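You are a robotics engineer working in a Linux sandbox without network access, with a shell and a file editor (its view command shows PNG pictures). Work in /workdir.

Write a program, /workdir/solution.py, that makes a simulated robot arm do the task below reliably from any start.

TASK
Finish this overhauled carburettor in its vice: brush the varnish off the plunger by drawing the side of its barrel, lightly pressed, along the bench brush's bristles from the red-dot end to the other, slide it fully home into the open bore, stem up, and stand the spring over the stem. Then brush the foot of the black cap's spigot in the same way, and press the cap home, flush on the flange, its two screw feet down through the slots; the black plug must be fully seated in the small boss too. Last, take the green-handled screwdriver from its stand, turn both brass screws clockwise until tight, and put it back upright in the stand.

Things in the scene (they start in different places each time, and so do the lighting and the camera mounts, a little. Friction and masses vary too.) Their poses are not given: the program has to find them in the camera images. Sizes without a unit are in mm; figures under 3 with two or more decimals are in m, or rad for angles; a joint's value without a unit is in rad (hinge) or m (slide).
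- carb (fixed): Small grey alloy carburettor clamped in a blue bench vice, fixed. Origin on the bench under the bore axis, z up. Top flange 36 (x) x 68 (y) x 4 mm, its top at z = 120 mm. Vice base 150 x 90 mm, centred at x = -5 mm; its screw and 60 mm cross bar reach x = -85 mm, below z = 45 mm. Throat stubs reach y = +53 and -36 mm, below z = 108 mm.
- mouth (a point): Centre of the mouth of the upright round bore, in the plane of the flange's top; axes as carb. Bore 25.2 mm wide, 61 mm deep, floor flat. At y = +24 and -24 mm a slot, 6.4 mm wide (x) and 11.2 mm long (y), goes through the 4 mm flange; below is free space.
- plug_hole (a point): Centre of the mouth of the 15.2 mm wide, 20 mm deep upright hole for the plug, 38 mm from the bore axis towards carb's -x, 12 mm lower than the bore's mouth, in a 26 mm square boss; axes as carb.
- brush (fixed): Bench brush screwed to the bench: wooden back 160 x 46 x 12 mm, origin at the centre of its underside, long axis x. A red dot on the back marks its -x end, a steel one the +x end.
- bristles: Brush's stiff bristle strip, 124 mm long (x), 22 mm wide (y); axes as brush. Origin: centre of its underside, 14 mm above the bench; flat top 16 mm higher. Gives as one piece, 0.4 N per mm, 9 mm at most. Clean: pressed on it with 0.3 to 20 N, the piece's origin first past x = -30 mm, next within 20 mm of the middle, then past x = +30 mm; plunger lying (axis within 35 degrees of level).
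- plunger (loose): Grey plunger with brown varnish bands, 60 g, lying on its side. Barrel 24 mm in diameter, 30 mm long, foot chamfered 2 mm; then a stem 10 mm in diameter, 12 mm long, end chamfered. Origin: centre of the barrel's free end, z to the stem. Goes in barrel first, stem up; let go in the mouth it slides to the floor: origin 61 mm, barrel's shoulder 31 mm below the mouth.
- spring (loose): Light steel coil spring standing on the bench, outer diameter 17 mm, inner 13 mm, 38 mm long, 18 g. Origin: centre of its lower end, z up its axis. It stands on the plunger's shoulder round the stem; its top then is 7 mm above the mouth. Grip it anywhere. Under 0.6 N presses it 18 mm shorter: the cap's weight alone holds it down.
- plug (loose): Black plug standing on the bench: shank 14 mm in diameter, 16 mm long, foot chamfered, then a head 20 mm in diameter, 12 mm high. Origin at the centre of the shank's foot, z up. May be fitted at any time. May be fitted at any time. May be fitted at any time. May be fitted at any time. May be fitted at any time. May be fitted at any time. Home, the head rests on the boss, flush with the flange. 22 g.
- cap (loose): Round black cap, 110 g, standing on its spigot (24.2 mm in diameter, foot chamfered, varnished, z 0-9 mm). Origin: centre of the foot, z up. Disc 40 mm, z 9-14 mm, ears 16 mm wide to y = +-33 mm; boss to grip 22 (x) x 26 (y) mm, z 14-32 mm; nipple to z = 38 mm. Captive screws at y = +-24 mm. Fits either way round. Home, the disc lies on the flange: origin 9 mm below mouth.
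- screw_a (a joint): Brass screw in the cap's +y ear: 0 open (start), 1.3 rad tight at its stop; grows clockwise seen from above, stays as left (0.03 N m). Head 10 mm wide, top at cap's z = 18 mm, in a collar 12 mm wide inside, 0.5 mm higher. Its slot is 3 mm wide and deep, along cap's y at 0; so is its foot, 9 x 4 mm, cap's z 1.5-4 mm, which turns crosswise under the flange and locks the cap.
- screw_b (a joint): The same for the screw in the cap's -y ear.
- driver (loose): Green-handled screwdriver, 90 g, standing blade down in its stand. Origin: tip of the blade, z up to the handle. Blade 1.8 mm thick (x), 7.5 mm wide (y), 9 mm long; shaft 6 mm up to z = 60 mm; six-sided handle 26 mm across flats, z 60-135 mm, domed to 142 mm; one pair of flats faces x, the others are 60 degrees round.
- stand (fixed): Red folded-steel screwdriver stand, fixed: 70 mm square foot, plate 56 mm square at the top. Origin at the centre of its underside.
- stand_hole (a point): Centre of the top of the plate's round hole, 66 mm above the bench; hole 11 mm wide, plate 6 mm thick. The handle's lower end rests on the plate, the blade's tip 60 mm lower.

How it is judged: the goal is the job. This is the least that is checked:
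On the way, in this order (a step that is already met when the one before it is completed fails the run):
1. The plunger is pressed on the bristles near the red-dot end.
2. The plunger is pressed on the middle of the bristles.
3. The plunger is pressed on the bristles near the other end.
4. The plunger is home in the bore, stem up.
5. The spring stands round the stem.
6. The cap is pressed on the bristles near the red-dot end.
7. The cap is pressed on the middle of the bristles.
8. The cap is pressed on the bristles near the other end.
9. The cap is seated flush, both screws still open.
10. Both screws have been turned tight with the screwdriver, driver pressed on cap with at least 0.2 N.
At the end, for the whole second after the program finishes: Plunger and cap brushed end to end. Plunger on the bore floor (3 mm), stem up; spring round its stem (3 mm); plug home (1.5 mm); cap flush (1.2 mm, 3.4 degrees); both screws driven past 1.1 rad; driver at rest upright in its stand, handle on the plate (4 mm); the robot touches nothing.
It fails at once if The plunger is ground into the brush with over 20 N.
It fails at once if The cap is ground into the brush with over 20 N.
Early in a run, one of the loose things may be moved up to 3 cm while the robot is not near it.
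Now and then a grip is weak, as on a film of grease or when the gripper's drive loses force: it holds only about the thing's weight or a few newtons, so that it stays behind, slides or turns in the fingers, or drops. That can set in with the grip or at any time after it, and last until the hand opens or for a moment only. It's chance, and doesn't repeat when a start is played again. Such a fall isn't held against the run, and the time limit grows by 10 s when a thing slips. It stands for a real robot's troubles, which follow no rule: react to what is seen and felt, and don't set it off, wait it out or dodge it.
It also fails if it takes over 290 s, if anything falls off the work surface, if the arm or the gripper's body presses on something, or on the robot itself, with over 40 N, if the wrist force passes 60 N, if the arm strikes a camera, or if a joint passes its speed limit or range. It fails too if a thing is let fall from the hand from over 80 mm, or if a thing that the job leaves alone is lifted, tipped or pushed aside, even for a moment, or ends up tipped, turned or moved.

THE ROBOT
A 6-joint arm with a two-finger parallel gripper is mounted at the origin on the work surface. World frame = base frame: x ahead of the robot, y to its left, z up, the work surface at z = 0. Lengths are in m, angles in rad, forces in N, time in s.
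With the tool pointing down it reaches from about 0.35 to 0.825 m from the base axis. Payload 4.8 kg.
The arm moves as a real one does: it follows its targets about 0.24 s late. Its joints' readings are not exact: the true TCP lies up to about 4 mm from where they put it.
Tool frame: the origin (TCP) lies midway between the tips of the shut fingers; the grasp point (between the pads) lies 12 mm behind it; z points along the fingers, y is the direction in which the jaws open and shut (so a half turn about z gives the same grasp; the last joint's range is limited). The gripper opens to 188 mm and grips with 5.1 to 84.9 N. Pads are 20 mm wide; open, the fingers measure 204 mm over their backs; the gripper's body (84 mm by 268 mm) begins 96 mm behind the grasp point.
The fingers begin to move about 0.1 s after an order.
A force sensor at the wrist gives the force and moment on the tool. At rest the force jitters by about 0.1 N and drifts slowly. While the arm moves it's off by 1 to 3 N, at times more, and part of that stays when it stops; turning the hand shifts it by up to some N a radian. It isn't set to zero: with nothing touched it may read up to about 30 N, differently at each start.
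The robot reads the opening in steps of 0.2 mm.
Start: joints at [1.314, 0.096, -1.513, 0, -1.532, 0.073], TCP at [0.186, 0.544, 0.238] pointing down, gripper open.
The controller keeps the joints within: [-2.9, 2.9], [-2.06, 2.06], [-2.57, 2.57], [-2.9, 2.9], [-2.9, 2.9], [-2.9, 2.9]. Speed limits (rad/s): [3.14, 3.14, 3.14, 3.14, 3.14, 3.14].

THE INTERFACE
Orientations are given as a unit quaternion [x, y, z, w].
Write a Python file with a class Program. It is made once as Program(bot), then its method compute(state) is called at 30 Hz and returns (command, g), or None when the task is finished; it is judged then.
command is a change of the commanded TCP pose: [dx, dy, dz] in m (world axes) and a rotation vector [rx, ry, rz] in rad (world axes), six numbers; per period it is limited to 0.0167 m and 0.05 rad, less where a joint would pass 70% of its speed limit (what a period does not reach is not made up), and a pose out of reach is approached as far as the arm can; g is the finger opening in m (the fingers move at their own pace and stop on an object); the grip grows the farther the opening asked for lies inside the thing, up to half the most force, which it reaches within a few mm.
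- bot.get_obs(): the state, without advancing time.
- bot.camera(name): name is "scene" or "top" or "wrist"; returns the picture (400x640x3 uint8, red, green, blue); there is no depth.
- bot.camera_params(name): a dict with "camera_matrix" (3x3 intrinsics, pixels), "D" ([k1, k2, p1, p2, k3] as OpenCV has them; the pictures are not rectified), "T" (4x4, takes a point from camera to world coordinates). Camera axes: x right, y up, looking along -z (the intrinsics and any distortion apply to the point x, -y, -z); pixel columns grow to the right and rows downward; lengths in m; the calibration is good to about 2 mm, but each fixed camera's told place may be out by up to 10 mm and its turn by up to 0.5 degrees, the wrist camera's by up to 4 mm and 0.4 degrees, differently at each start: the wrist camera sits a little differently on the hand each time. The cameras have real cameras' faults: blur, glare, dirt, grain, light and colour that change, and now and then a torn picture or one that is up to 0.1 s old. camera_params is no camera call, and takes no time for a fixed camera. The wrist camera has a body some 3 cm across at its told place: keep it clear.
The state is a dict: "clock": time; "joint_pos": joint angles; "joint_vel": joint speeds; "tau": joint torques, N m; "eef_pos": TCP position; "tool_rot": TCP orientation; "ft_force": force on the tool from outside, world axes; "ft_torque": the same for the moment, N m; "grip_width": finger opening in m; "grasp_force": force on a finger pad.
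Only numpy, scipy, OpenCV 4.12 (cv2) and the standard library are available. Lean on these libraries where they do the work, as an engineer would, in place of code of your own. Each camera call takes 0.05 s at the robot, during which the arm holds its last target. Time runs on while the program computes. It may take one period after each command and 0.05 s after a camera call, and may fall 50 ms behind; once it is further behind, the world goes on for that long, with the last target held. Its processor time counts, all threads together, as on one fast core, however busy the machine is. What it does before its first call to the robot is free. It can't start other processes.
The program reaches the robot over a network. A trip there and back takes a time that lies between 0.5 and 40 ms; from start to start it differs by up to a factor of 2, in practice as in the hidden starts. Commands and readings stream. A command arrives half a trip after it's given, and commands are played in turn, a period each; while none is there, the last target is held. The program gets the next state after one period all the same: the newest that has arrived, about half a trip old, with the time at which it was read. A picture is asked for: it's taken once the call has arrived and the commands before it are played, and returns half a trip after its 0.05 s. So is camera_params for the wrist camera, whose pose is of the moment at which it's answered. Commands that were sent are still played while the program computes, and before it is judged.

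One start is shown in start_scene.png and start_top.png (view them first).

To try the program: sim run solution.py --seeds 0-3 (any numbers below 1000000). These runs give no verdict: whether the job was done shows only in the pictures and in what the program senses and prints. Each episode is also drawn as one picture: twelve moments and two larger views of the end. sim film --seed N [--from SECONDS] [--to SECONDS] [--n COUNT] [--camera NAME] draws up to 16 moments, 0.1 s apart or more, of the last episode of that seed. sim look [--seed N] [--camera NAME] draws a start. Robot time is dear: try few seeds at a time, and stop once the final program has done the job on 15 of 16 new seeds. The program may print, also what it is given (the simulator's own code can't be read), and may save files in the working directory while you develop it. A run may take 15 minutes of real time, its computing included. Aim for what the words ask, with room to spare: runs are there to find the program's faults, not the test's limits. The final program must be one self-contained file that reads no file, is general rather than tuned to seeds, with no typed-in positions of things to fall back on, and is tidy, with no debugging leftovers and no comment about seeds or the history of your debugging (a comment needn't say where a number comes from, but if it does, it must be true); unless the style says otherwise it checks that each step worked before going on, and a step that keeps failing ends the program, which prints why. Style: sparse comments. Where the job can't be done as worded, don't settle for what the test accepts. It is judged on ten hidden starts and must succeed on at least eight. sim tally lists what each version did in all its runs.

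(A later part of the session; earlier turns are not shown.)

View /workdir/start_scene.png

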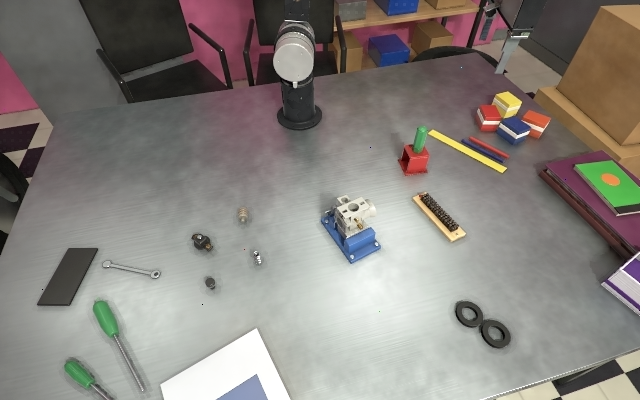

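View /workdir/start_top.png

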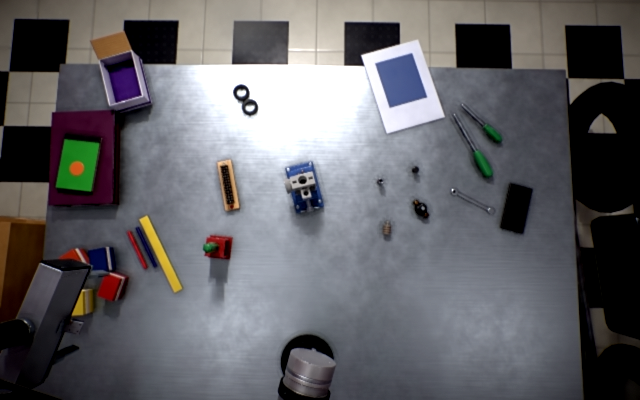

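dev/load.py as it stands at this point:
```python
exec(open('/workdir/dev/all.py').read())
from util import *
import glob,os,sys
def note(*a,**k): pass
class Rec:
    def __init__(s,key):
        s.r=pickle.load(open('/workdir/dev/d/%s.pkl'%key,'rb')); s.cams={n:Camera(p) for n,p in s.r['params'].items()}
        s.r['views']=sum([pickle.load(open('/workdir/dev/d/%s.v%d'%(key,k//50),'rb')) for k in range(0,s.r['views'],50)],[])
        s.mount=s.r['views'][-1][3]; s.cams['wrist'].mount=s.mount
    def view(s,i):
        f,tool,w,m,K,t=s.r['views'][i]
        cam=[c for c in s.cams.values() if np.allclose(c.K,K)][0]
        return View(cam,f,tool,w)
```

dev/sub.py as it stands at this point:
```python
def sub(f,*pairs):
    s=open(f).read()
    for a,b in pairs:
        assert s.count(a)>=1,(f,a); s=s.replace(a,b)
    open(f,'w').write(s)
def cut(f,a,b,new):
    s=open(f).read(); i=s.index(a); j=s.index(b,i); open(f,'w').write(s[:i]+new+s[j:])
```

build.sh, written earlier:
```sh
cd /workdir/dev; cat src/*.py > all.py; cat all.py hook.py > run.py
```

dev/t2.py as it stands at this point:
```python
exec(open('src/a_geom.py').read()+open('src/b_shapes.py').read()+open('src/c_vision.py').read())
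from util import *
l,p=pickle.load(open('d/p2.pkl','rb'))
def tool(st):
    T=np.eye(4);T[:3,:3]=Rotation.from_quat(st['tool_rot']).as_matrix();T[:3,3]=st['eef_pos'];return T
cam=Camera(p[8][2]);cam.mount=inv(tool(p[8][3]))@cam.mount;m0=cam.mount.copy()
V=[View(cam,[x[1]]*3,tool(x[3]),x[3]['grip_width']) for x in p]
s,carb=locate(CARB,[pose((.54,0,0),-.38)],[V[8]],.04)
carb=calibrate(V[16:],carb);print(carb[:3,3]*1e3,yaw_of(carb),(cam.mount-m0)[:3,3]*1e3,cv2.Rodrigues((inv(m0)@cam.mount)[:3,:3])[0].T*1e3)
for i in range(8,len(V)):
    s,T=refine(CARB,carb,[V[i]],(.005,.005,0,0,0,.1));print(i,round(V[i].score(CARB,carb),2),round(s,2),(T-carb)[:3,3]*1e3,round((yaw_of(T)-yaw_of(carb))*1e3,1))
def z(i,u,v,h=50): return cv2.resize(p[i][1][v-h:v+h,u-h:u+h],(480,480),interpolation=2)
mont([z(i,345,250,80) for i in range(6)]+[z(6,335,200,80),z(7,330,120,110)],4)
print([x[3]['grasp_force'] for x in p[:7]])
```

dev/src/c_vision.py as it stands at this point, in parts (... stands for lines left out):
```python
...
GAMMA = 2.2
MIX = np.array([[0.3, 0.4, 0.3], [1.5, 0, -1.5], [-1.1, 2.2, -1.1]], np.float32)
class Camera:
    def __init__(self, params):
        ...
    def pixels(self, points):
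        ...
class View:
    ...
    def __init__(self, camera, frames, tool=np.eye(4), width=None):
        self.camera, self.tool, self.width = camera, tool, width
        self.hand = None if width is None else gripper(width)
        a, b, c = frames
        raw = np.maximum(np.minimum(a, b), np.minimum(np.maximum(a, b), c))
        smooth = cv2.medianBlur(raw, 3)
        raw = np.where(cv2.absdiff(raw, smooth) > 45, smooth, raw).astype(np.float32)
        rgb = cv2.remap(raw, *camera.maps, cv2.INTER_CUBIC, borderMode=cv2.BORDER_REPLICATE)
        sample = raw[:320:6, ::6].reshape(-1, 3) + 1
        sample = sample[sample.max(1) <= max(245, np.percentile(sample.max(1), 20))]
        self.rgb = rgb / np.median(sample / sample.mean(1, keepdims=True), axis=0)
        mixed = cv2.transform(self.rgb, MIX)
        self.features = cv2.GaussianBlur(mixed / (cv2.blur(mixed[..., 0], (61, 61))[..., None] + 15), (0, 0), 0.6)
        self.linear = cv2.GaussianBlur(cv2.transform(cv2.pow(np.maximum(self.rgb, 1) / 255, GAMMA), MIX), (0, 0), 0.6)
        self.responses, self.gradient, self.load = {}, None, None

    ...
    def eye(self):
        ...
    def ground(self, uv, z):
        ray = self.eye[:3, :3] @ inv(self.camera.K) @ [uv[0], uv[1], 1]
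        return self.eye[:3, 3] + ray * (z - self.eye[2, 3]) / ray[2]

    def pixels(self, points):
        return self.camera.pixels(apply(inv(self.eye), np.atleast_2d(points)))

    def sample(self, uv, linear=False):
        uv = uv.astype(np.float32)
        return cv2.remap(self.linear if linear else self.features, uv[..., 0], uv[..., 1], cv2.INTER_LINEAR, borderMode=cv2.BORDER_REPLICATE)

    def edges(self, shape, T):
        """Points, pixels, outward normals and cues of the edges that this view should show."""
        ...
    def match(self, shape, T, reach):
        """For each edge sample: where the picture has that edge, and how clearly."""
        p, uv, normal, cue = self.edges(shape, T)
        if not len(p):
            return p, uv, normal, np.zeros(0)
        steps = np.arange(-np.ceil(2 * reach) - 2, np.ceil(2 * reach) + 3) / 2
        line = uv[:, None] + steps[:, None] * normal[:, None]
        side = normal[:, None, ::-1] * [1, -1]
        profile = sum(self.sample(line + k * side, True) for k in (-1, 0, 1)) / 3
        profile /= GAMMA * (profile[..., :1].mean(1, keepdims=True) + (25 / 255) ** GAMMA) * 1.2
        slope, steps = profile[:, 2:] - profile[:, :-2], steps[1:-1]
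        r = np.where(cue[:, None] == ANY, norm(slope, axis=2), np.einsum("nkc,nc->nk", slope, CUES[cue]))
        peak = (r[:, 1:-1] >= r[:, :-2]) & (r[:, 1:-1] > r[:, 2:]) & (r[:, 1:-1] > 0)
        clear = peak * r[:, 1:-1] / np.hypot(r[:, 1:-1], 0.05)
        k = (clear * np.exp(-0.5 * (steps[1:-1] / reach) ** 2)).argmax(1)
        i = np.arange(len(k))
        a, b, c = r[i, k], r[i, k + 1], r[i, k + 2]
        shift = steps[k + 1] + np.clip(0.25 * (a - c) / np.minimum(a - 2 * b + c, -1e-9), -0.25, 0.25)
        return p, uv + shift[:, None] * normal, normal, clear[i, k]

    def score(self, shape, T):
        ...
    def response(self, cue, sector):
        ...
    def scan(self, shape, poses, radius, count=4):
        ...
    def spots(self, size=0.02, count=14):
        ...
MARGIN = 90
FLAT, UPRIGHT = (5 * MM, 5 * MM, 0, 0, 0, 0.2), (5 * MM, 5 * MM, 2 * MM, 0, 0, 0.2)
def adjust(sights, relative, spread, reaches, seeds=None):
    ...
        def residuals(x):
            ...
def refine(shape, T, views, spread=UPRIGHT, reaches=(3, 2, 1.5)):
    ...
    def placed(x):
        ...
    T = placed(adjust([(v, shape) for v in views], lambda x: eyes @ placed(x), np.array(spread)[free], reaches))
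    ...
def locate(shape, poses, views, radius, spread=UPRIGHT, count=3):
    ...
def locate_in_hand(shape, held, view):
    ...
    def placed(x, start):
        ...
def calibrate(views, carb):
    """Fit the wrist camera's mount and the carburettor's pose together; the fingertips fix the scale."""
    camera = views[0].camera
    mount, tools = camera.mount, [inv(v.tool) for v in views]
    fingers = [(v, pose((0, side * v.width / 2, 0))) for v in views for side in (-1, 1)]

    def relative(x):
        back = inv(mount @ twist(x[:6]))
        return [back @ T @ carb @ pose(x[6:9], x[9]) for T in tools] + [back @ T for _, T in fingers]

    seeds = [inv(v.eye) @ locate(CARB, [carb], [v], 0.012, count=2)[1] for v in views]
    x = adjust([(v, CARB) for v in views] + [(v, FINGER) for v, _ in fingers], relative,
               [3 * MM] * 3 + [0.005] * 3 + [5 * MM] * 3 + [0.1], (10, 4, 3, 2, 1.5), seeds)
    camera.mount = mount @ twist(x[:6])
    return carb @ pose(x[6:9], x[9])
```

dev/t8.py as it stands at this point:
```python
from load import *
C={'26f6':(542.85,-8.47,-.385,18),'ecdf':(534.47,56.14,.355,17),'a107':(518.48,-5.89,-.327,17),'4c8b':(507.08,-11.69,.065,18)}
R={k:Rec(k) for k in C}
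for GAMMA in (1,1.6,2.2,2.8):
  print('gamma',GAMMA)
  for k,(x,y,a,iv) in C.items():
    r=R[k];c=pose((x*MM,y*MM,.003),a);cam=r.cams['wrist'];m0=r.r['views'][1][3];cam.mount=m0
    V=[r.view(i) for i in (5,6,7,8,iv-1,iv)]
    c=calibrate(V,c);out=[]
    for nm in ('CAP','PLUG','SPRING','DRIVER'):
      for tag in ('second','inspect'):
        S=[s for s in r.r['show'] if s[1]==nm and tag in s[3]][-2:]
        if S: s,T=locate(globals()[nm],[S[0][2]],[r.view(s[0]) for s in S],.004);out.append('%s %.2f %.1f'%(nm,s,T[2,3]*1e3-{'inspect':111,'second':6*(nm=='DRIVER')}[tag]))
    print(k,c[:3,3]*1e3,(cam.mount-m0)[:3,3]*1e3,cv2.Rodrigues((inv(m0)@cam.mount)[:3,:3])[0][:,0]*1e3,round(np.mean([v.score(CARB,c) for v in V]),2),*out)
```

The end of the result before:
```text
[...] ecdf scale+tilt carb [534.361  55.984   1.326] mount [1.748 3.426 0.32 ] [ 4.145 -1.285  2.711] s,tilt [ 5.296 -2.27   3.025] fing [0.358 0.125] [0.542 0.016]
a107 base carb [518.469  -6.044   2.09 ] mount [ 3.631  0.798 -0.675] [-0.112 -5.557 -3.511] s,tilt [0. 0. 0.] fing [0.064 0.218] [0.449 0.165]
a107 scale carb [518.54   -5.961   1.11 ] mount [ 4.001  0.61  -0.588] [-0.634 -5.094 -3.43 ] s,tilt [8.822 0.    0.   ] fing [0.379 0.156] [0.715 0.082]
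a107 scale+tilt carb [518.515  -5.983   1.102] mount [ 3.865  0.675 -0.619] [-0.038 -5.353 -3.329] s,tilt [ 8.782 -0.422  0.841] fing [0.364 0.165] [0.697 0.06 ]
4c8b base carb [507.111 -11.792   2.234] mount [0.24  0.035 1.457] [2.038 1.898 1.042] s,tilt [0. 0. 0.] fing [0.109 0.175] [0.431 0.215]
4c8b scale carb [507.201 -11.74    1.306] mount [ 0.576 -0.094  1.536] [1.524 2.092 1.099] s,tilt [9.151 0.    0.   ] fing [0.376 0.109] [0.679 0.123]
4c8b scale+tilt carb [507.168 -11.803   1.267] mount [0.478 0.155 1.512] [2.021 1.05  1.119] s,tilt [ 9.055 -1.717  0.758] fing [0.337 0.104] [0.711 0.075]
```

```bash
cd /workdir/dev; cat > t10.py <<'E'
from load import *
import re
C={'26f6':(542.85,-8.47,-.385,18),'ecdf':(534.47,56.14,.355,17),'a107':(518.48,-5.89,-.327,17),'4c8b':(507.08,-11.69,.065,18)}
HEADS=Shape(.6).loop(circle(10,y=24),18,BRASS).loop(circle(10,y=-24),18,BRASS).loop(circle(10),38,BRIGHT)
ims=[]
for k,(x,y,a,iv) in C.items():
    r=Rec(k);cam=r.cams['wrist']
    S=[s for s in r.r['show'] if s[1]=='CAP' and 'inspect' in s[3]];cap0=S[0][2]
    cap=refine(HEADS,cap0,[r.view(s[0]) for s in S])[1]
    for n in r.r['notes']:
        if ' slot ' not in n: continue
        t=float(n.split()[0]);vi=int(n.split()[1][1:]);v=r.view(vi)
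        T=[s for s in r.r['show'] if s[0]==vi][0][2]
        st,aim=min(r.r['log'],key=lambda l:abs(l[0]['clock']-(t-.6)));tool=pose(st['eef_pos']);tool[:3,:3]=Rotation.from_quat(st['tool_rot']).as_matrix()
        Tb=[s for s in r.r['show'] if s[1]=='BLADE' and s[0]<vi][-3:];vb=r.view(Tb[0][0]);held=max([inv(vb.tool)@s[2] for s in Tb],key=lambda h:vb.score(BLADE,vb.tool@h))
        sc,T2=refine(DRIVER,v.tool@held,[v],(.002,.002,.001,0,0,0));h2=inv(v.tool)@T2
        sc2,cap2=refine(HEADS,cap,[v],(.002,.002,0,0,0,0))
        f=lambda c,h:(inv(c)@tool@h)[:3,3]*1e3
        print(k,n.split()[4:6],'orig',f(cap0,held),'heads',f(cap,held),'sameview',f(cap2,h2),round(sc,2),round(sc2,2),'dheld',(h2-held)[:3,3]*1e3,'yaw %.3f'%wrap(yaw_of(inv(cap)@tool@held),PI),'turn %.2f'%wrap(heading(held[:,1]),PI))
        ims.append(draw(v,[(HEADS,cap2),(BLADE,v.tool@held),(DRIVER,v.tool@held)],55,480,(338,215)))
mont(ims[:8],4)
E
python3 t10.py
```

View /workdir/dev/a.png

```text
26f6 ['1.34', '0.00576'] orig [ 0.331 23.719 18.15 ] heads [ 0.147 23.418 17.196] sameview [ 0.612 23.819 17.323] 0.69 0.37 dheld [ 0.449  0.046 -0.126] yaw 0.002 turn -0.00
26f6 ['6.17', '0.00322'] orig [ 0.331 23.901 18.716] heads [ 0.146 23.601 17.763] sameview [ 1.65  23.564 17.936] 0.68 0.39 dheld [ 0.057  0.065 -0.173] yaw 0.003 turn -0.00
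26f6 ['1.59', '0.00572'] orig [  0.278 -24.074  18.139] heads [  0.231 -24.374  17.185] sameview [  0.344 -23.977  17.105] 0.55 0.78 dheld [ 0.461 -0.36   0.08 ] yaw 0.003 turn -0.00
ecdf ['3.8', '0.00532'] orig [ 0.084 23.87  18.096] heads [ 0.12  24.373 17.018] sameview [ 0.498 25.631 17.02 ] 0.41 0.88 dheld [-0.352 -0.184 -0.002] yaw 0.001 turn -1.05
ecdf ['6.19', '0.00276'] orig [  0.051 -24.17   19.346] heads [  0.121 -23.667  18.268] sameview [  1.993 -23.181  18.3  ] 0.32 0.94 dheld [ 0.381  0.088 -0.031] yaw 0.001 turn -1.05
a107 ['2.09', '0.0056'] orig [ 0.1   24.039 17.122] heads [-0.478 24.125 16.841] sameview [ 0.133 24.858 16.682] 0.75 0.85 dheld [-0.201  0.234  0.159] yaw 0.002 turn -1.05
a107 ['6.05', '0.00345'] orig [  0.324 -24.451  17.621] heads [ -0.147 -24.364  17.341] sameview [  1.416 -22.942  17.166] 0.71 0.88 dheld [ 0.08  -0.068  0.174] yaw 0.002 turn -1.05
4c8b ['6.29', '0.00328'] orig [ 0.203 23.968 18.911] heads [-0.012 23.861 17.745] sameview [ 1.167 23.379 17.713] 0.74 0.82 dheld [0.324 0.226 0.032] yaw -0.002 turn -1.05
4c8b ['6.06', '0.00335'] orig [  0.187 -24.146  18.823] heads [ -0.124 -24.252  17.658] sameview [  1.186 -24.524  17.308] 0.74 0.92 dheld [0.513 0.145 0.351] yaw -0.002 turn -1.05
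```

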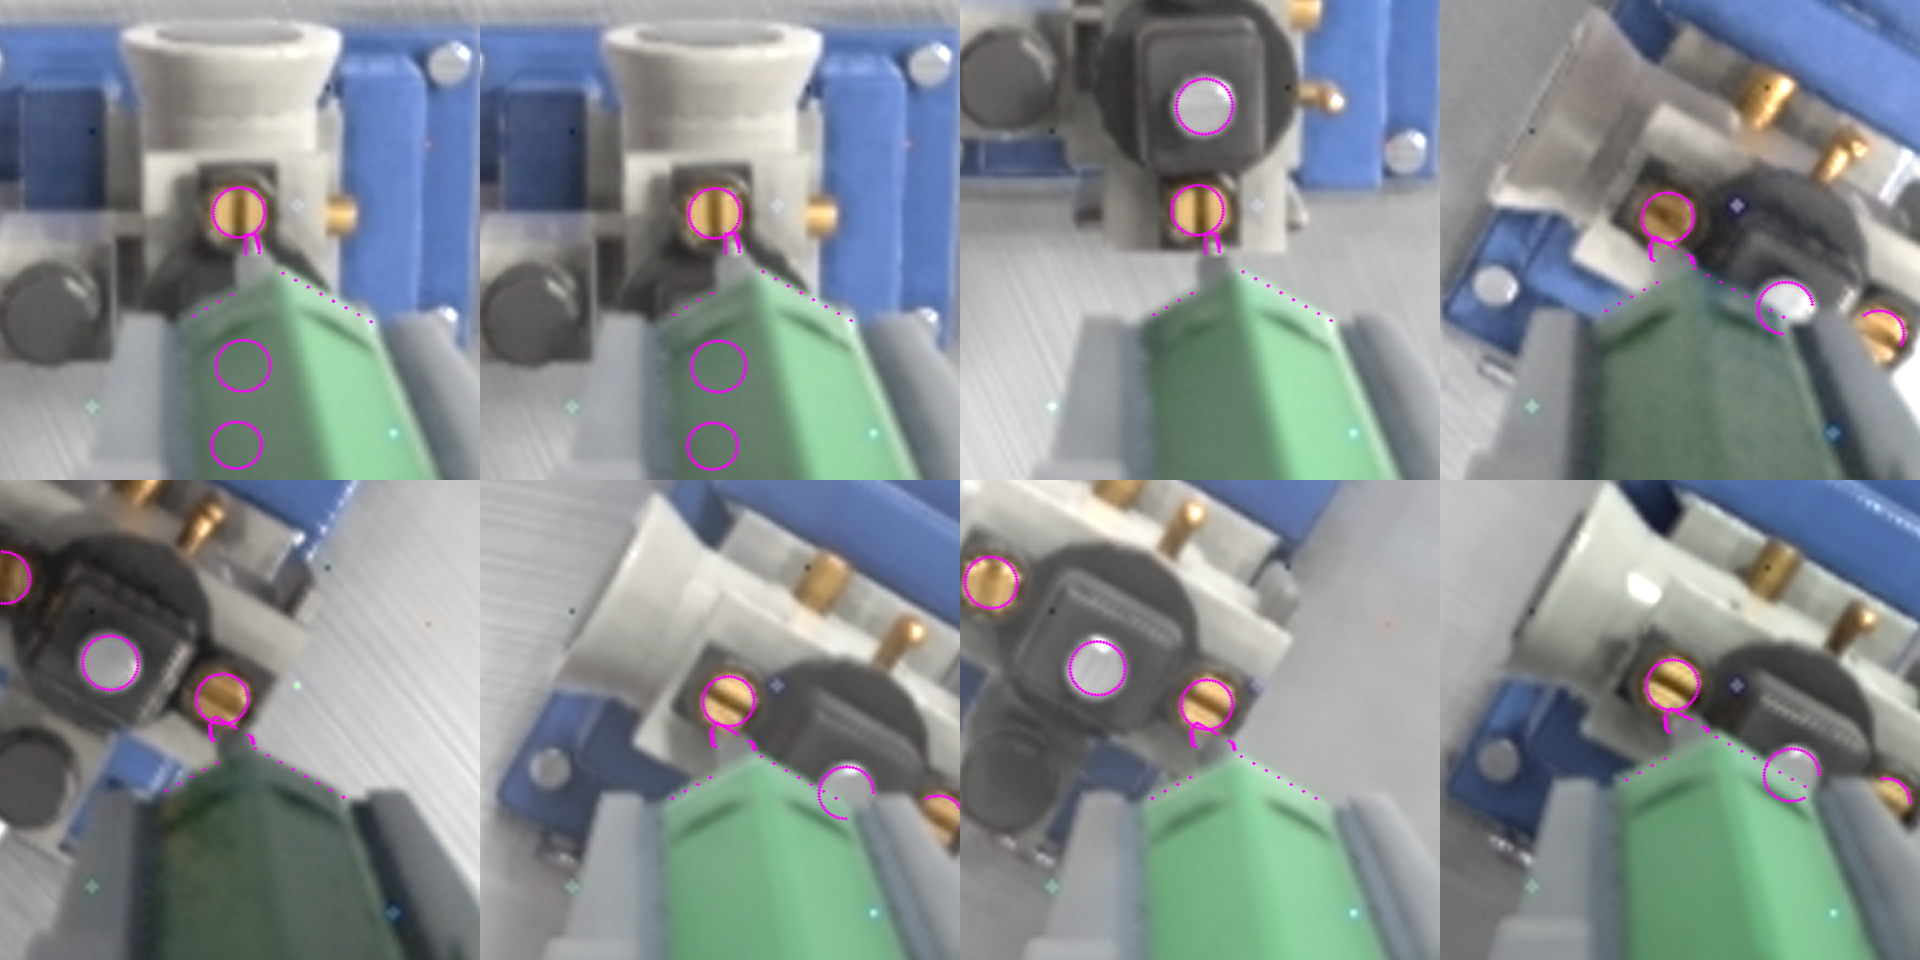

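```bash
cd /workdir/dev; cat > t11.py <<'E'
from load import *
C={'26f6':(542.85,-8.47,-.385,18),'ecdf':(534.47,56.14,.355,17),'4c8b':(507.08,-11.69,.065,18)}
for k,(x,y,a,iv) in C.items():
    r=Rec(k);c=pose((x*MM,y*MM,.002),a);cam=r.cams['wrist'];m0=r.r['views'][1][3];cam.mount=m0
    c=calibrate([r.view(i) for i in (5,6,7,8,iv-1,iv)],c);L=r.r['log'];ts=np.array([l[0]['clock'] for l in L]);Q=np.array([l[0]['joint_pos'] for l in L]);P=np.array([l[0]['eef_pos'] for l in L])
    for i,w in enumerate(r.r['views']):
        if w[2] is None or norm(w[1][:2,3]-c[:2,3])>.1: continue
        v=r.view(i);s,T=locate(CARB,[c],[v],.003,(.003,.003,0,0,0,0));j=np.searchsorted(ts,w[5])
        d=[]
        for n in range(6):
            m=j
            while m>0 and abs(Q[j,n]-Q[m,n])<.004:m-=1
            d.append('+' if Q[j,n]>Q[m,n] else '-')
        print(k,i,'%.0f'%w[5],round(s,2),((T-c)[:2,3]*1e3).round(1),''.join(d),Q[j].round(2),L[j][0]['tau'].round(1),((P[j+1]-P[j-2])*1e3).round(1))
E
python3 t11.py
```

```text
26f6 5 6 0.72 [ 0.3 -0.1] ---+-+ [ 0.03  0.11 -1.54  0.   -1.5   0.07] [ -4.2 -35.1  14.2  -1.8  -0.7  -0.1] [-0.3 -0.9  0.1]
26f6 6 9 0.71 [-0.1 -0.1] +--++- [ 0.06  0.04 -1.75 -0.   -1.35 -1.2 ] [  4.2 -32.   13.8  -1.5   0.8  -0.2] [ 0.   0.2 -0.1]
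26f6 7 11 0.65 [-0.  -0.1] +--+++ [ 0.06  0.04 -1.75 -0.   -1.35  0.11] [  4.9 -31.5  14.1  -1.4   0.7   0.1] [-0. -0. -0.]
26f6 8 13 0.68 [ 0.  -0.1] +--+++ [ 0.06  0.04 -1.75 -0.   -1.35  1.4 ] [  3.7 -27.2  16.4  -1.4   0.1   0.1] [ 0.  0. -0.]
26f6 16 42 0.57 [0.1 0.4] ++--++ [ 0.53 -0.18 -2.21 -0.88 -1.16  1.83] [ 4.5 -2.8 13.3 -4.1  0.2  0.1] [ 0.  -0.1 -0.3]
26f6 17 47 0.71 [ 0.2 -0.1] -+++-- [ 0.06  0.03 -1.7  -0.   -1.41  0.97] [-4.2 -9.9 25.5 -0.1 -0.8 -0.1] [ 0.2  0.1 -0.1]
26f6 18 48 0.76 [-0.2  0.2] +--+++ [ 0.18 -0.08 -1.81  0.   -1.41  1.09] [  4.  -27.7  14.   -2.    0.8   0.1] [ 0.5 -0.5  0.1]
26f6 24 63 0.62 [ 0.4 -0.2] +--+-- [ 0.06  0.03 -1.71 -0.   -1.4   0.19] [  4.2 -32.2  14.1  -1.7  -0.8  -0.2] [-0.3  0.2 -0.2]
26f6 25 68 0.69 [-0.  -0.1] +-++-- [ 0.06  0.03 -1.7  -0.   -1.41  0.19] [  4.6 -31.9  25.5  -1.1  -0.8   0.1] [0.  0.  0.3]
26f6 26 69 0.73 [-0.2 -0.1] +--+++ [ 0.09 -0.16 -1.88 -0.   -1.42  0.21] [  4.2 -24.6  14.1  -0.3   0.8   0.1] [-0.2  0.  -0.3]
26f6 32 91 0.49 [ 0.1 -0. ] ----+- [ 0.06  0.03 -1.71 -0.   -1.4  -1.12] [  2.4 -32.8  14.5  -0.1   0.8  -0.1] [ 0.   0.4 -0.4]
26f6 33 97 0.52 [-0.3 -0.3] --++-- [ 0.06  0.03 -1.7   0.   -1.41 -1.12] [ -1.8 -31.9  25.5  -1.7  -0.8  -0.2] [ 0.  -0.   0.3]
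26f6 34 98 0.57 [-0.1 -0.5] ------ [-0.07 -0.03 -1.76 -0.   -1.41 -1.25] [ -4.2 -29.7  14.   -0.1   0.8  -0.2] [ 0.5  0.5 -0.2]
26f6 38 110 0.5 [-0.3 -0.1] ++-+++ [ 0.09 -0.05 -1.83 -0.   -1.36  0.48] [ 4.2 -7.4 13.9 -2.   0.7  0.1] [-0.1 -0.  -0.3]
26f6 39 115 0.52 [-0.2  0. ] +-++-+ [ 0.09 -0.06 -1.79 -0.   -1.41  0.48] [  3.1 -28.4  25.5  -0.7  -0.8   0. ] [ 0.  -0.   0.3]
26f6 45 131 0.42 [-0.4 -0.1] -+-++- [ 0.1   0.04 -1.6  -0.   -1.5  -1.09] [ -4.2 -10.8  14.7   0.1   0.8  -0.1] [-0.2  0.2 -0.3]
26f6 51 157 0.4 [-0.4 -0.2] -+-++- [ 0.1   0.04 -1.6   0.   -1.5  -1.09] [ -4.2 -10.8  14.7  -1.9   0.8  -0.1] [-0.2 -0.1 -0.3]
26f6 52 166 0.54 [-0.3  0.3] +--+-+ [ 0.12 -0.01 -1.65 -0.   -1.5   0.65] [  2.7 -31.1  14.8  -1.4   0.8   0.1] [ 0.5  0.1 -0.1]
26f6 53 169 0.52 [-0.2 -0.2] -+-++- [ 0.02 -0.01 -1.65 -0.   -1.5  -1.17] [-4.2 -9.4 14.7 -0.1  0.8 -0.1] [-0.1  0.1 -0.3]
26f6 54 178 0.51 [-0.   0.2] +--+-+ [ 0.04 -0.06 -1.7  -0.   -1.5   0.56] [  3.1 -29.4  14.7  -2.    0.7   0.1] [ 0.5 -0.  -0.1]
ecdf 5 6 0.78 [0.3 0. ] ---+-+ [ 0.15  0.09 -1.56  0.   -1.5   0.07] [ -4.2 -34.4  14.2  -1.9   0.8   0.1] [ 0.6 -0.8  0.1]
ecdf 6 9 0.73 [0. 0.] +--++- [ 0.19  0.02 -1.76 -0.   -1.35 -1.19] [  4.2 -31.5  13.8  -1.5   0.3  -0.1] [-0.1  0.3 -0.1]
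ecdf 7 11 0.75 [-0.1  0.1] +--+++ [ 0.19  0.02 -1.76 -0.   -1.35  0.12] [  4.9 -31.2  14.   -1.3  -0.8   0.1] [-0.1 -0.   0. ]
ecdf 8 13 0.73 [ 0.1 -0. ] +--+++ [ 0.19  0.02 -1.76 -0.   -1.35  1.41] [  2.1 -27.3  16.2  -1.4  -0.7   0.1] [0. 0. 0.]
ecdf 15 41 0.63 [ 0.1 -0. ] -+-++- [-0.05 -0.38 -2.15  0.41 -0.95 -0.84] [-3.   0.8 15.5  1.1  2.3 -0.1] [-0.   0.  -0.3]
ecdf 16 46 0.79 [-0.   0.1] +++--+ [ 0.18  0.02 -1.72  0.   -1.41 -0.43] [ 3.6 -9.4 25.5 -2.  -0.8  0.1] [ 0.1 -0.3 -0. ]
ecdf 17 47 0.77 [-0.1 -0.2] ------ [ 0.12 -0.15 -1.87  0.   -1.42 -0.5 ] [ -3.3 -25.   14.1  -2.1   0.8  -0.1] [ 0.2  0.  -0. ]
ecdf 21 58 0.64 [-0.1  0.1] +--+-+ [ 0.18  0.02 -1.72  0.   -1.4   0.09] [  4.2 -31.6  14.1  -1.9   0.7   0.2] [ 0.4  0.1 -0.1]
ecdf 22 63 0.79 [-0.1  0.2] +-++-+ [ 0.18  0.02 -1.72 -0.   -1.41  0.09] [  4.2 -31.4  25.5  -0.1  -0.8  -0.2] [0.  0.  0.4]
ecdf 23 64 0.76 [-0.3  0.1] +--+-+ [ 0.2  -0.18 -1.9  -0.   -1.42  0.1 ] [  4.2 -24.   14.1  -0.4   0.8   0.1] [-0.2  0.1 -0.3]
ecdf 29 88 0.52 [ 0.3 -0.2] -----+ [ 0.18  0.02 -1.73 -0.   -1.4   1.4 ] [  0.7 -32.2  14.6  -0.1   0.8   0.1] [ 0.   0.3 -0.3]
ecdf 30 94 0.58 [0.1 0.1] --++-+ [ 0.18  0.02 -1.72 -0.   -1.41  1.4 ] [ -2.  -31.4  25.5  -1.7  -0.8  -0.1] [0.  0.  0.3]
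ecdf 31 95 0.58 [-0.2  0.6] +--+-+ [ 0.32 -0.02 -1.75 -0.   -1.41  1.53] [  4.2 -30.1  14.   -1.2  -0.7   0.1] [-0.3  0.  -0.1]
ecdf 35 107 0.56 [-0.   0.1] +--++- [ 0.17 -0.07 -1.85  0.   -1.36 -0.19] [ 4.2 -6.3 14.  -2.   0.8 -0.1] [-0.2  0.1 -1.3]
ecdf 36 113 0.53 [-0.   0.1] +-++-- [ 0.17 -0.08 -1.81 -0.   -1.41 -0.19] [  3.8 -27.7  25.5  -0.3  -0.8  -0.2] [0.  0.  0.3]
ecdf 42 128 0.43 [-0.3  0.8] -+-++- [ 0.23 -0.01 -1.65 -0.   -1.5  -0.65] [-0.2 -9.2 14.7 -0.1  0.8 -0.1] [-0.1  0.  -0.3]
ecdf 43 137 0.61 [-0.   0.1] +--+-+ [ 0.27 -0.04 -1.69  0.   -1.5   1.09] [ -1.  -29.9  14.7  -1.3  -0.8   0.1] [-0.3 -0.1 -0.2]
ecdf 44 141 0.57 [-0.1  0.3] -+-++- [ 0.14  0.02 -1.62 -0.   -1.5  -0.74] [ -3.8 -10.2  14.7  -1.9   0.7  -0.1] [-0.1 -0.  -0.3]
ecdf 45 151 0.49 [-1.   2.9] +--+-+ [ 0.17 -0.02 -1.66  0.   -1.5   1.  ] [  3.1 -30.9  14.7  -1.4  -0.8   0.1] [-0.3 -0.  -0.2]
4c8b 5 6 0.73 [0.4 0.1] ---+-+ [ 0.03  0.03 -1.62  0.   -1.49  0.08] [ -4.2 -31.9  14.2  -2.   -0.8  -0.1] [-0.3 -1.   0.1]
4c8b 6 9 0.71 [-0.1 -0. ] +--++- [ 0.06 -0.05 -1.84 -0.   -1.35 -1.2 ] [  4.2 -28.6  13.8  -1.6   0.8  -0.1] [ 0.1  0.3 -0.1]
4c8b 7 11 0.68 [0.1 0.2] +--+++ [ 0.06 -0.05 -1.84 -0.   -1.35  0.1 ] [  4.8 -28.4  13.8  -1.5   0.7   0.1] [ 0. -0.  0.]
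4c8b 8 13 0.69 [0. 0.] +--+++ [ 0.06 -0.05 -1.84 -0.   -1.35  1.4 ] [  3.6 -25.4  15.2  -1.7   0.5   0.1] [-0. -0.  0.]
4c8b 16 43 0.61 [-0.2 -0.8] -+-++- [-0.48 -0.29 -2.15  0.82 -1.2  -1.62] [-4.2 -0.5 14.2  2.8  0.7 -0.2] [-0.  -0.  -0.3]
4c8b 17 48 0.73 [0.1 0. ] +++--+ [ 0.06 -0.06 -1.79  0.   -1.41 -0.79] [ 4.2 -7.1 25.5 -2.  -0.8  0.1] [ 0.1 -0.3 -0. ]
4c8b 18 49 0.78 [-0.1 -0.3] ----+- [-0.05 -0.18 -1.9  -0.   -1.42 -0.9 ] [ -3.4 -23.9  14.1  -0.1   0.8  -0.1] [ 0.4  0.4 -0.1]
4c8b 22 60 0.67 [0.4 0.1] +--+-+ [ 0.06 -0.06 -1.8   0.   -1.4  -0.01] [  4.1 -28.6  14.1  -2.   -0.8   0.1] [-0.2  0.  -0.1]
4c8b 23 65 0.7 [-0.1  0.2] +-++-+ [ 0.06 -0.06 -1.79 -0.   -1.41 -0.01] [  3.9 -28.3  25.5  -2.1  -0.8   0.1] [0.  0.  0.3]
4c8b 24 66 0.76 [-0.3 -0. ] +--+-+ [ 0.06 -0.26 -1.97 -0.   -1.44 -0.01] [ -1.3 -20.9  14.1  -1.4   0.8  -0.1] [ 0.2  0.  -0.2]
4c8b 30 89 0.51 [0.  0.1] ---+-+ [ 0.06 -0.06 -1.8  -0.   -1.4  -1.58] [ -0.9 -29.1  14.5  -0.1   0.7   0.1] [ 0.1  0.2 -0.3]
4c8b 31 95 0.53 [-0.1  0.1] --++-+ [ 0.06 -0.06 -1.79  0.   -1.41 -1.58] [  0.9 -28.3  25.5   0.1  -0.8  -0.1] [-0.   0.   0.3]
4c8b 32 97 0.57 [ 0.2 -0.4] -+++-- [-0.08 -0.03 -1.76  0.   -1.41 -1.72] [-4.2 -8.  25.5 -1.5  0.1 -0.2] [ 0.  -0.3 -0.2]
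4c8b 36 108 0.46 [-0.6  0. ] ++-+++ [ 0.06 -0.15 -1.93 -0.   -1.37 -0.01] [ 4.2 -4.4 14.  -0.1  0.7  0.1] [-0.   0.1 -0.3]
4c8b 37 114 0.54 [-0.5 -0.1] +-++-+ [ 0.06 -0.16 -1.89  0.   -1.42 -0.01] [  4.5 -24.5  25.5  -1.   -0.8   0. ] [0.  0.  0.3]
4c8b 43 129 0.38 [-1.3  0.4] -+-++- [ 0.11 -0.08 -1.72 -0.   -1.5  -0.48] [-4.2 -7.1 14.6 -0.3  0.8 -0.1] [-0.2 -0.1 -0.3]
4c8b 44 138 0.58 [-0.6  0.3] +--+-+ [ 0.15 -0.1  -1.74 -0.   -1.5   1.26] [  0.1 -27.5  14.6  -1.9  -0.9   0.1] [-0.4 -0.  -0.3]
4c8b 45 141 0.51 [-0.1 -0.2] -+-++- [ 0.01 -0.07 -1.71 -0.   -1.5  -0.58] [-4.2 -7.4 14.6 -0.8  0.8 -0.1] [-0.1 -0.  -0.4]
4c8b 46 150 0.48 [-0.1  0.1] +--+-+ [ 0.05 -0.1  -1.73 -0.   -1.5   1.17] [  3.9 -27.7  14.6  -1.2  -0.8   0.1] [-0.3 -0.  -0.2]
```

```bash
cd /workdir/dev; python3 - <<'E'
from sub import *
sub('src/c_vision.py',
("        self.linear = cv2.GaussianBlur(cv2.transform(cv2.pow(np.maximum(self.rgb, 1) / 255, GAMMA), MIX), (0, 0), 0.6)\n","        self.light = cv2.GaussianBlur(cv2.pow(np.maximum(mixed[..., 0], 1) / 255, GAMMA), (0, 0), 0.6)\n"),
("def sample(self, uv, linear=False):","def sample(self, uv, image=None):"),("cv2.remap(self.linear if linear else self.features, uv[..., 0], uv[..., 1], cv2.INTER_LINEAR, borderMode=cv2.BORDER_REPLICATE)","cv2.remap(self.features if image is None else image, uv[..., 0], uv[..., 1], cv2.INTER_LINEAR,\n                         borderMode=cv2.BORDER_REPLICATE)"),
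("        profile = sum(self.sample(line + k * side, True) for k in (-1, 0, 1)) / 3\n        profile /= GAMMA * (profile[..., :1].mean(1, keepdims=True) + (25 / 255) ** GAMMA) * 1.2\n",
"""        profile, light = (sum(self.sample(line + k * side, image) for k in (-1, 0, 1)) / 3 for image in (None, self.light))
        # Blur acts on linear light, so only there does a brightness edge stay in its place.
        profile[..., 0] = light / (1.2 * GAMMA * (light.mean(1, keepdims=True) + 0.006))
"""),
("carb @ pose(x[6:9], x[9]) for T in tools]","carb @ pose(x[6:9], x[9]) @ grown for T in tools]"),
("        back = inv(mount @ twist(x[:6]))\n","        back = inv(mount @ twist(x[:6]))\n        grown = np.diag([1 + x[10], 1 + x[10], 1, 1])  # bright metal looks a little too wide\n"),
("[5 * MM] * 3 + [0.1]","[5 * MM] * 3 + [0.1, 0.02]"))
sub('src/b_shapes.py',("STEM = ","PLUNGER.loop(circle(23), 30).loop(circle(9.5), 41)\nSTEM = "))
E
sh build.sh; cat > t12.py <<'E'
from load import *
ims=[];lab=[]
for k in sys.argv[1:]:
    r=Rec(k)
    for nm in ('PLUNGER',):
        S=[s for s in r.r['show'] if s[1]==nm and 'hold' in s[3]]
        G=hand(((11.7-9.5)*MM,0,18.5*MM),0,-PI/4);held=inv(G)
        for s in S:
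            v=r.view(s[0]);sh=globals()[nm];sc,T=locate_in_hand(sh,held,v);ch=inv(held)@T
            print(k,s[0],round(v.score(sh,v.tool@held),2),round(sc,2),ch[:3,3]*1e3,round(ch[0,2],3))
            ims.append(draw(v,[(sh,v.tool@T)],36,400));lab.append(s[0])
mont(ims,4,labels=lab)
E
python3 t12.py 26f6 ecdf a107 4c8b; sed -i 's/for GAMMA in (1,1.6,2.2,2.8)/for GAMMA in (2.2,)/; s/(5,6,7,8,iv-1,iv)/(5,6,8,iv)/' t8.py; python3 t8.py
```

View /workdir/dev/a.png

```text
26f6 13 0.26 0.33 [2.332 0.    0.165] -0.113
26f6 14 0.26 0.38 [0.596 0.    0.478] -0.007
26f6 15 0.26 0.43 [0.78  0.    0.358] -0.008
26f6 16 0.22 0.3 [ 0.114  0.    -0.058] 0.04
ecdf 12 0.22 0.36 [3.957 0.    0.228] -0.173
ecdf 13 0.19 0.46 [3.512 0.    0.949] -0.087
ecdf 14 0.14 0.31 [3.194 0.    1.075] -0.072
ecdf 15 0.19 0.38 [3.341 0.    0.79 ] -0.084
a107 12 0.22 0.26 [ 2.247  0.    -0.061] -0.118
a107 13 0.33 0.39 [0.544 0.    0.356] -0.013
a107 14 0.32 0.38 [0.633 0.    0.444] -0.012
a107 15 0.26 0.32 [-0.087 -0.    -0.315] 0.044
4c8b 13 0.26 0.32 [ 0.839  0.    -0.114] -0.007
4c8b 14 0.3 0.41 [0.701 0.    0.341] -0.005
4c8b 15 0.26 0.42 [0.94  0.    0.258] -0.01
4c8b 16 0.18 0.31 [ 0.312  0.    -0.114] 0.046
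gamma 2.2
26f6 [542.862  -8.374   1.453] [ 1.887 -1.255  0.645] [4.925 2.781 4.443] 0.7 CAP 0.70 0.9 CAP 0.74 0.2 PLUG 0.69 1.7 SPRING 0.59 1.7 DRIVER 0.86 0.1
ecdf [534.452  55.93    1.822] [1.369 3.423 0.192] [ 4.48  -1.229  3.711] 0.74 CAP 0.74 0.8 CAP 0.74 0.5 PLUG 0.71 3.4 SPRING 0.51 1.3 DRIVER 0.82 0.5
a107 [518.595  -5.999   1.895] [ 3.131  0.619 -0.848] [ 1.91  -5.16  -1.627] 0.68 CAP 0.68 0.8 CAP 0.67 1.0 PLUG 0.61 2.8 SPRING 0.48 -1.6 DRIVER 0.83 0.0
4c8b [507.129 -11.789   2.169] [-0.102  0.069  1.381] [3.093 1.538 2.881] 0.71 CAP 0.73 0.4 CAP 0.73 0.2 PLUG 0.70 2.4 SPRING 0.55 0.6 DRIVER 0.84 -0.2
```

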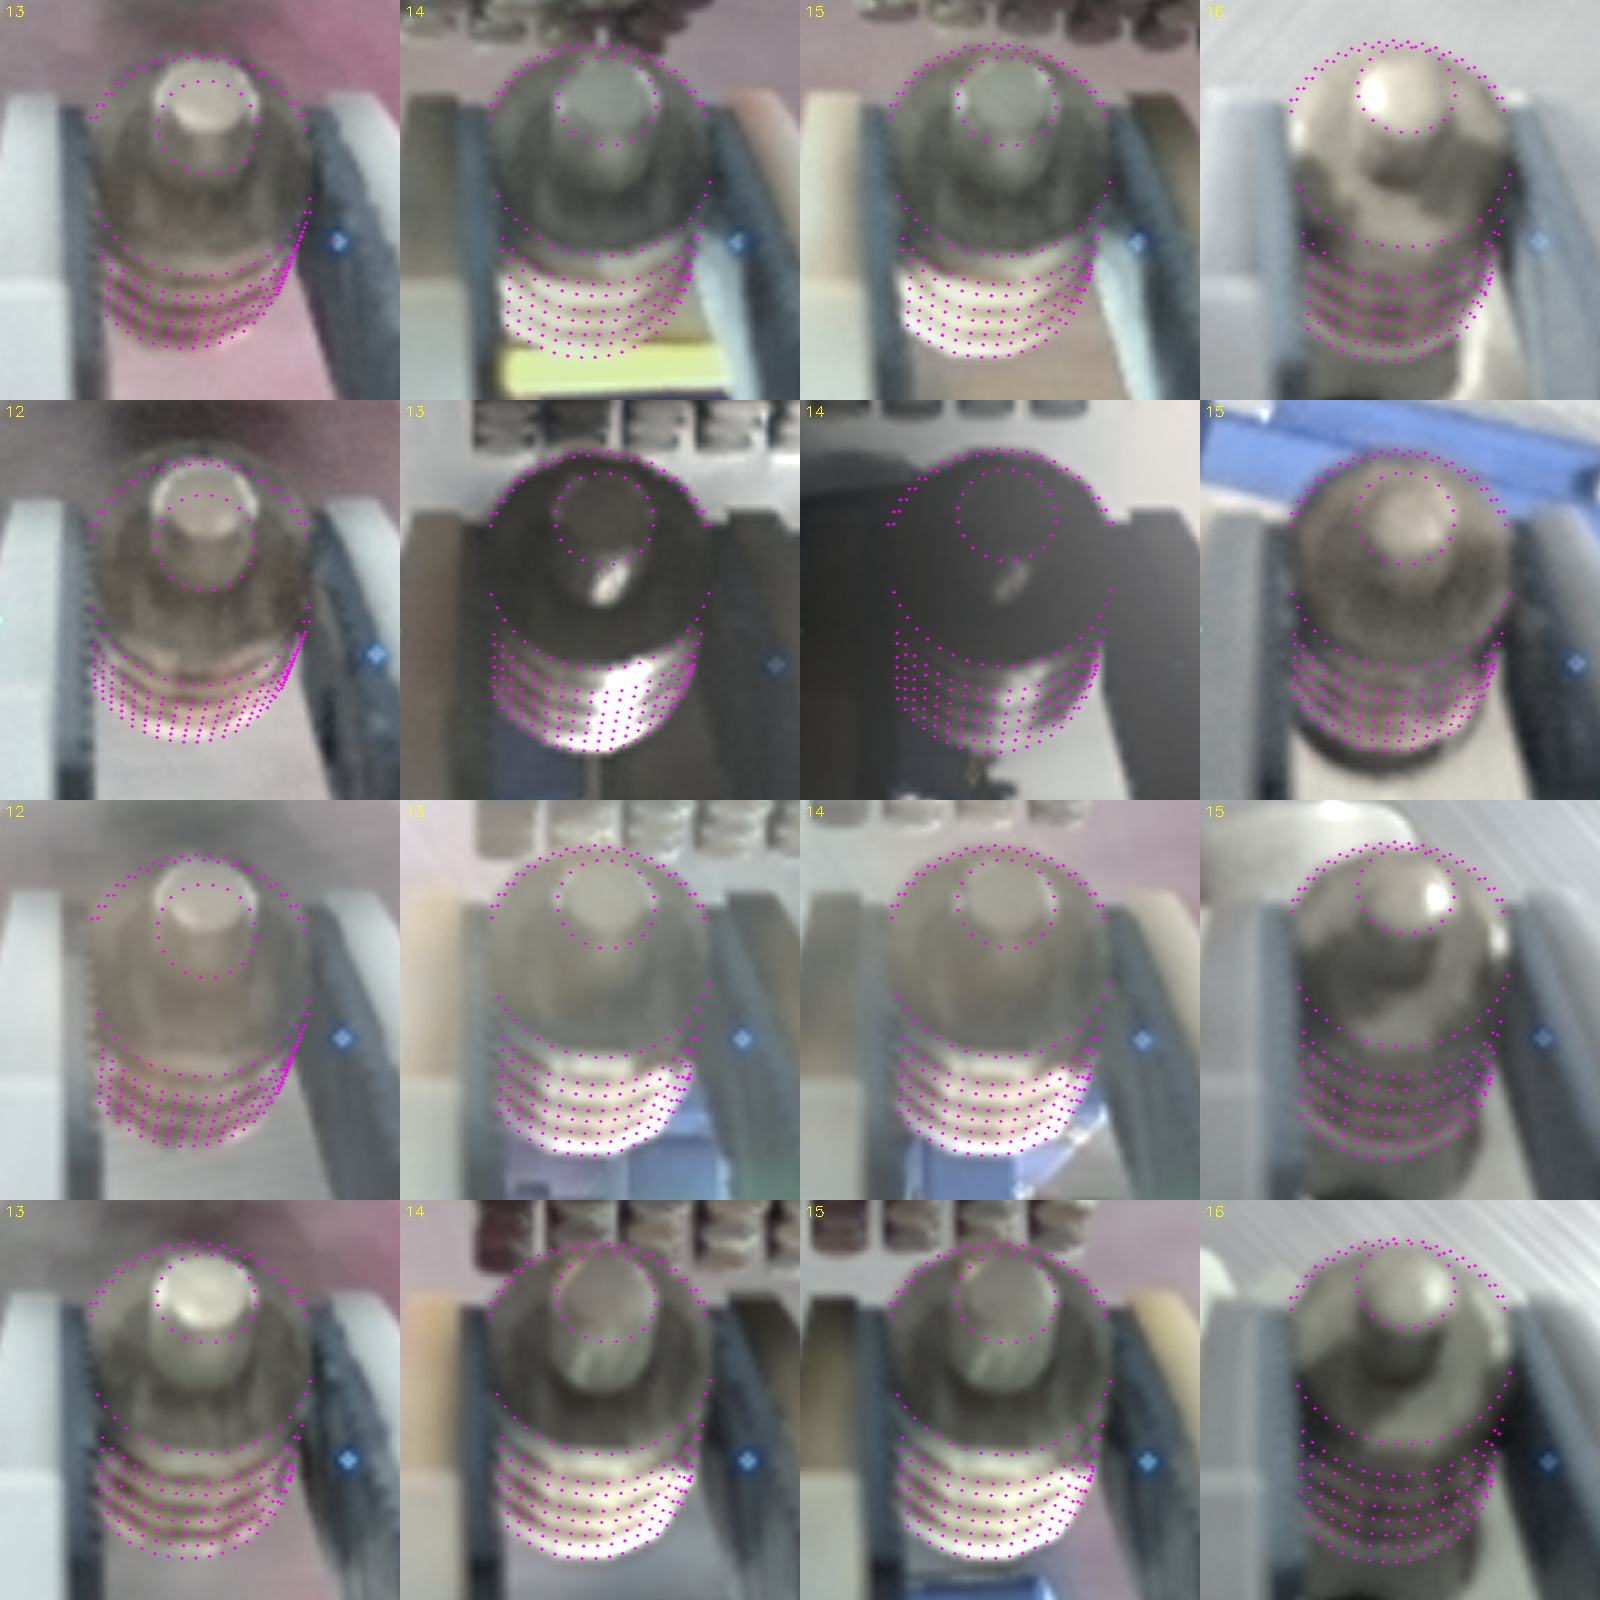

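```bash
cd /workdir/dev; cat > t12.py <<'E'
from load import *
import load
P1=Shape(1).solid((circle(20), 0), (circle(23.6), 2), (circle(23.6), 30), cue=ANY).solid((circle(10), 30), (circle(10), 40.5), (circle(7), 42), cue=ANY).loop(circle(23.3),30)
P2=Shape(1).solid((circle(20), 0), (circle(23.6), 2), (circle(23.6), 30), cue=ANY).solid((circle(10), 30), (circle(10), 40.5), (circle(7), 42), cue=ANY).loop(circle(23.3),30).loop(circle(8),42)
ims=[];lab=[]
for k in sys.argv[1:]:
    r=Rec(k)
    S=[s for s in r.r['show'] if s[1]=='PLUNGER' and 'hold' in s[3]]
    held=inv(hand(((11.7-9.5)*MM,0,18.5*MM),0,-PI/4))
    for s in S:
        v=r.view(s[0]);o=[]
        for sh in (P1,P2):
            sc,T=locate_in_hand(sh,held,v);ch=inv(held)@T
            o+=[round(v.score(sh,v.tool@held),2),round(sc,2),(ch[[0,2],3]*1e3).round(1),round(ch[0,2],3),'|']
        print(k,s[0],*o)
    for nm,G in (('SPRING',hand((0,0,.027))),('PLUG',hand((0,0,.0185))),('CAP',pose(yaw=PI/2)@hand((0,0,.019))),('DRIVER',pose(yaw=PI/6)@hand((0,0,.065)))):
      for s in [s for s in r.r['show'] if s[1]==nm and 'hold' in s[3]][:2]:
        v=r.view(s[0]);ims.append(draw(v,[(globals()[nm],v.tool@inv(G))],None,240));lab.append(s[0])
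mont(ims,8,labels=lab)
E
python3 t12.py 26f6 ecdf a107 4c8b
```

View /workdir/dev/a.png

```text
26f6 13 0.43 0.6 [ 1.8 -0.3] -0.038 | 0.41 0.58 [ 1.1 -0.4] -0.007 |
26f6 14 0.49 0.68 [0.3 0.4] 0.008 | 0.47 0.64 [0.2 0.5] 0.01 |
26f6 15 0.44 0.75 [0.4 0.4] 0.007 | 0.42 0.72 [0.4 0.5] 0.009 |
26f6 16 0.39 0.64 [ 0.1 -0.5] 0.049 | 0.4 0.59 [ 2.1 -0.1] -0.04 |
ecdf 12 0.29 0.56 [ 4.1 -0. ] -0.171 | 0.31 0.54 [4.1 0.1] -0.176 |
ecdf 13 0.15 0.82 [3.4 0.9] -0.077 | 0.18 0.74 [3.4 0.9] -0.076 |
ecdf 14 0.16 0.68 [3.8 1. ] -0.079 | 0.15 0.59 [3.7 0.9] -0.076 |
ecdf 15 0.3 0.81 [3.2 0.7] -0.068 | 0.32 0.74 [3.2 0.8] -0.073 |
a107 12 0.3 0.49 [ 2.1 -0.1] -0.113 | 0.32 0.44 [2.1 0.1] -0.128 |
a107 13 0.59 0.72 [0.2 0.6] 0.0 | 0.53 0.67 [0.2 0.5] 0.006 |
a107 14 0.53 0.76 [0.3 0.7] 0.002 | 0.48 0.71 [0.3 0.5] 0.011 |
a107 15 0.51 0.65 [-0.1 -0.2] 0.038 | 0.48 0.64 [-0.1 -0.3] 0.038 |
4c8b 13 0.39 0.54 [2.8 0.1] -0.126 | 0.38 0.56 [ 0.6 -0. ] 0.008 |
4c8b 14 0.49 0.7 [0.5 0.4] 0.003 | 0.46 0.65 [0.5 0.5] 0.004 |
4c8b 15 0.45 0.76 [0.6 0.4] 0.003 | 0.43 0.71 [0.6 0.5] 0.004 |
4c8b 16 0.32 0.65 [ 0.2 -0.2] 0.045 | 0.29 0.63 [ 0.3 -0.1] 0.04 |
```

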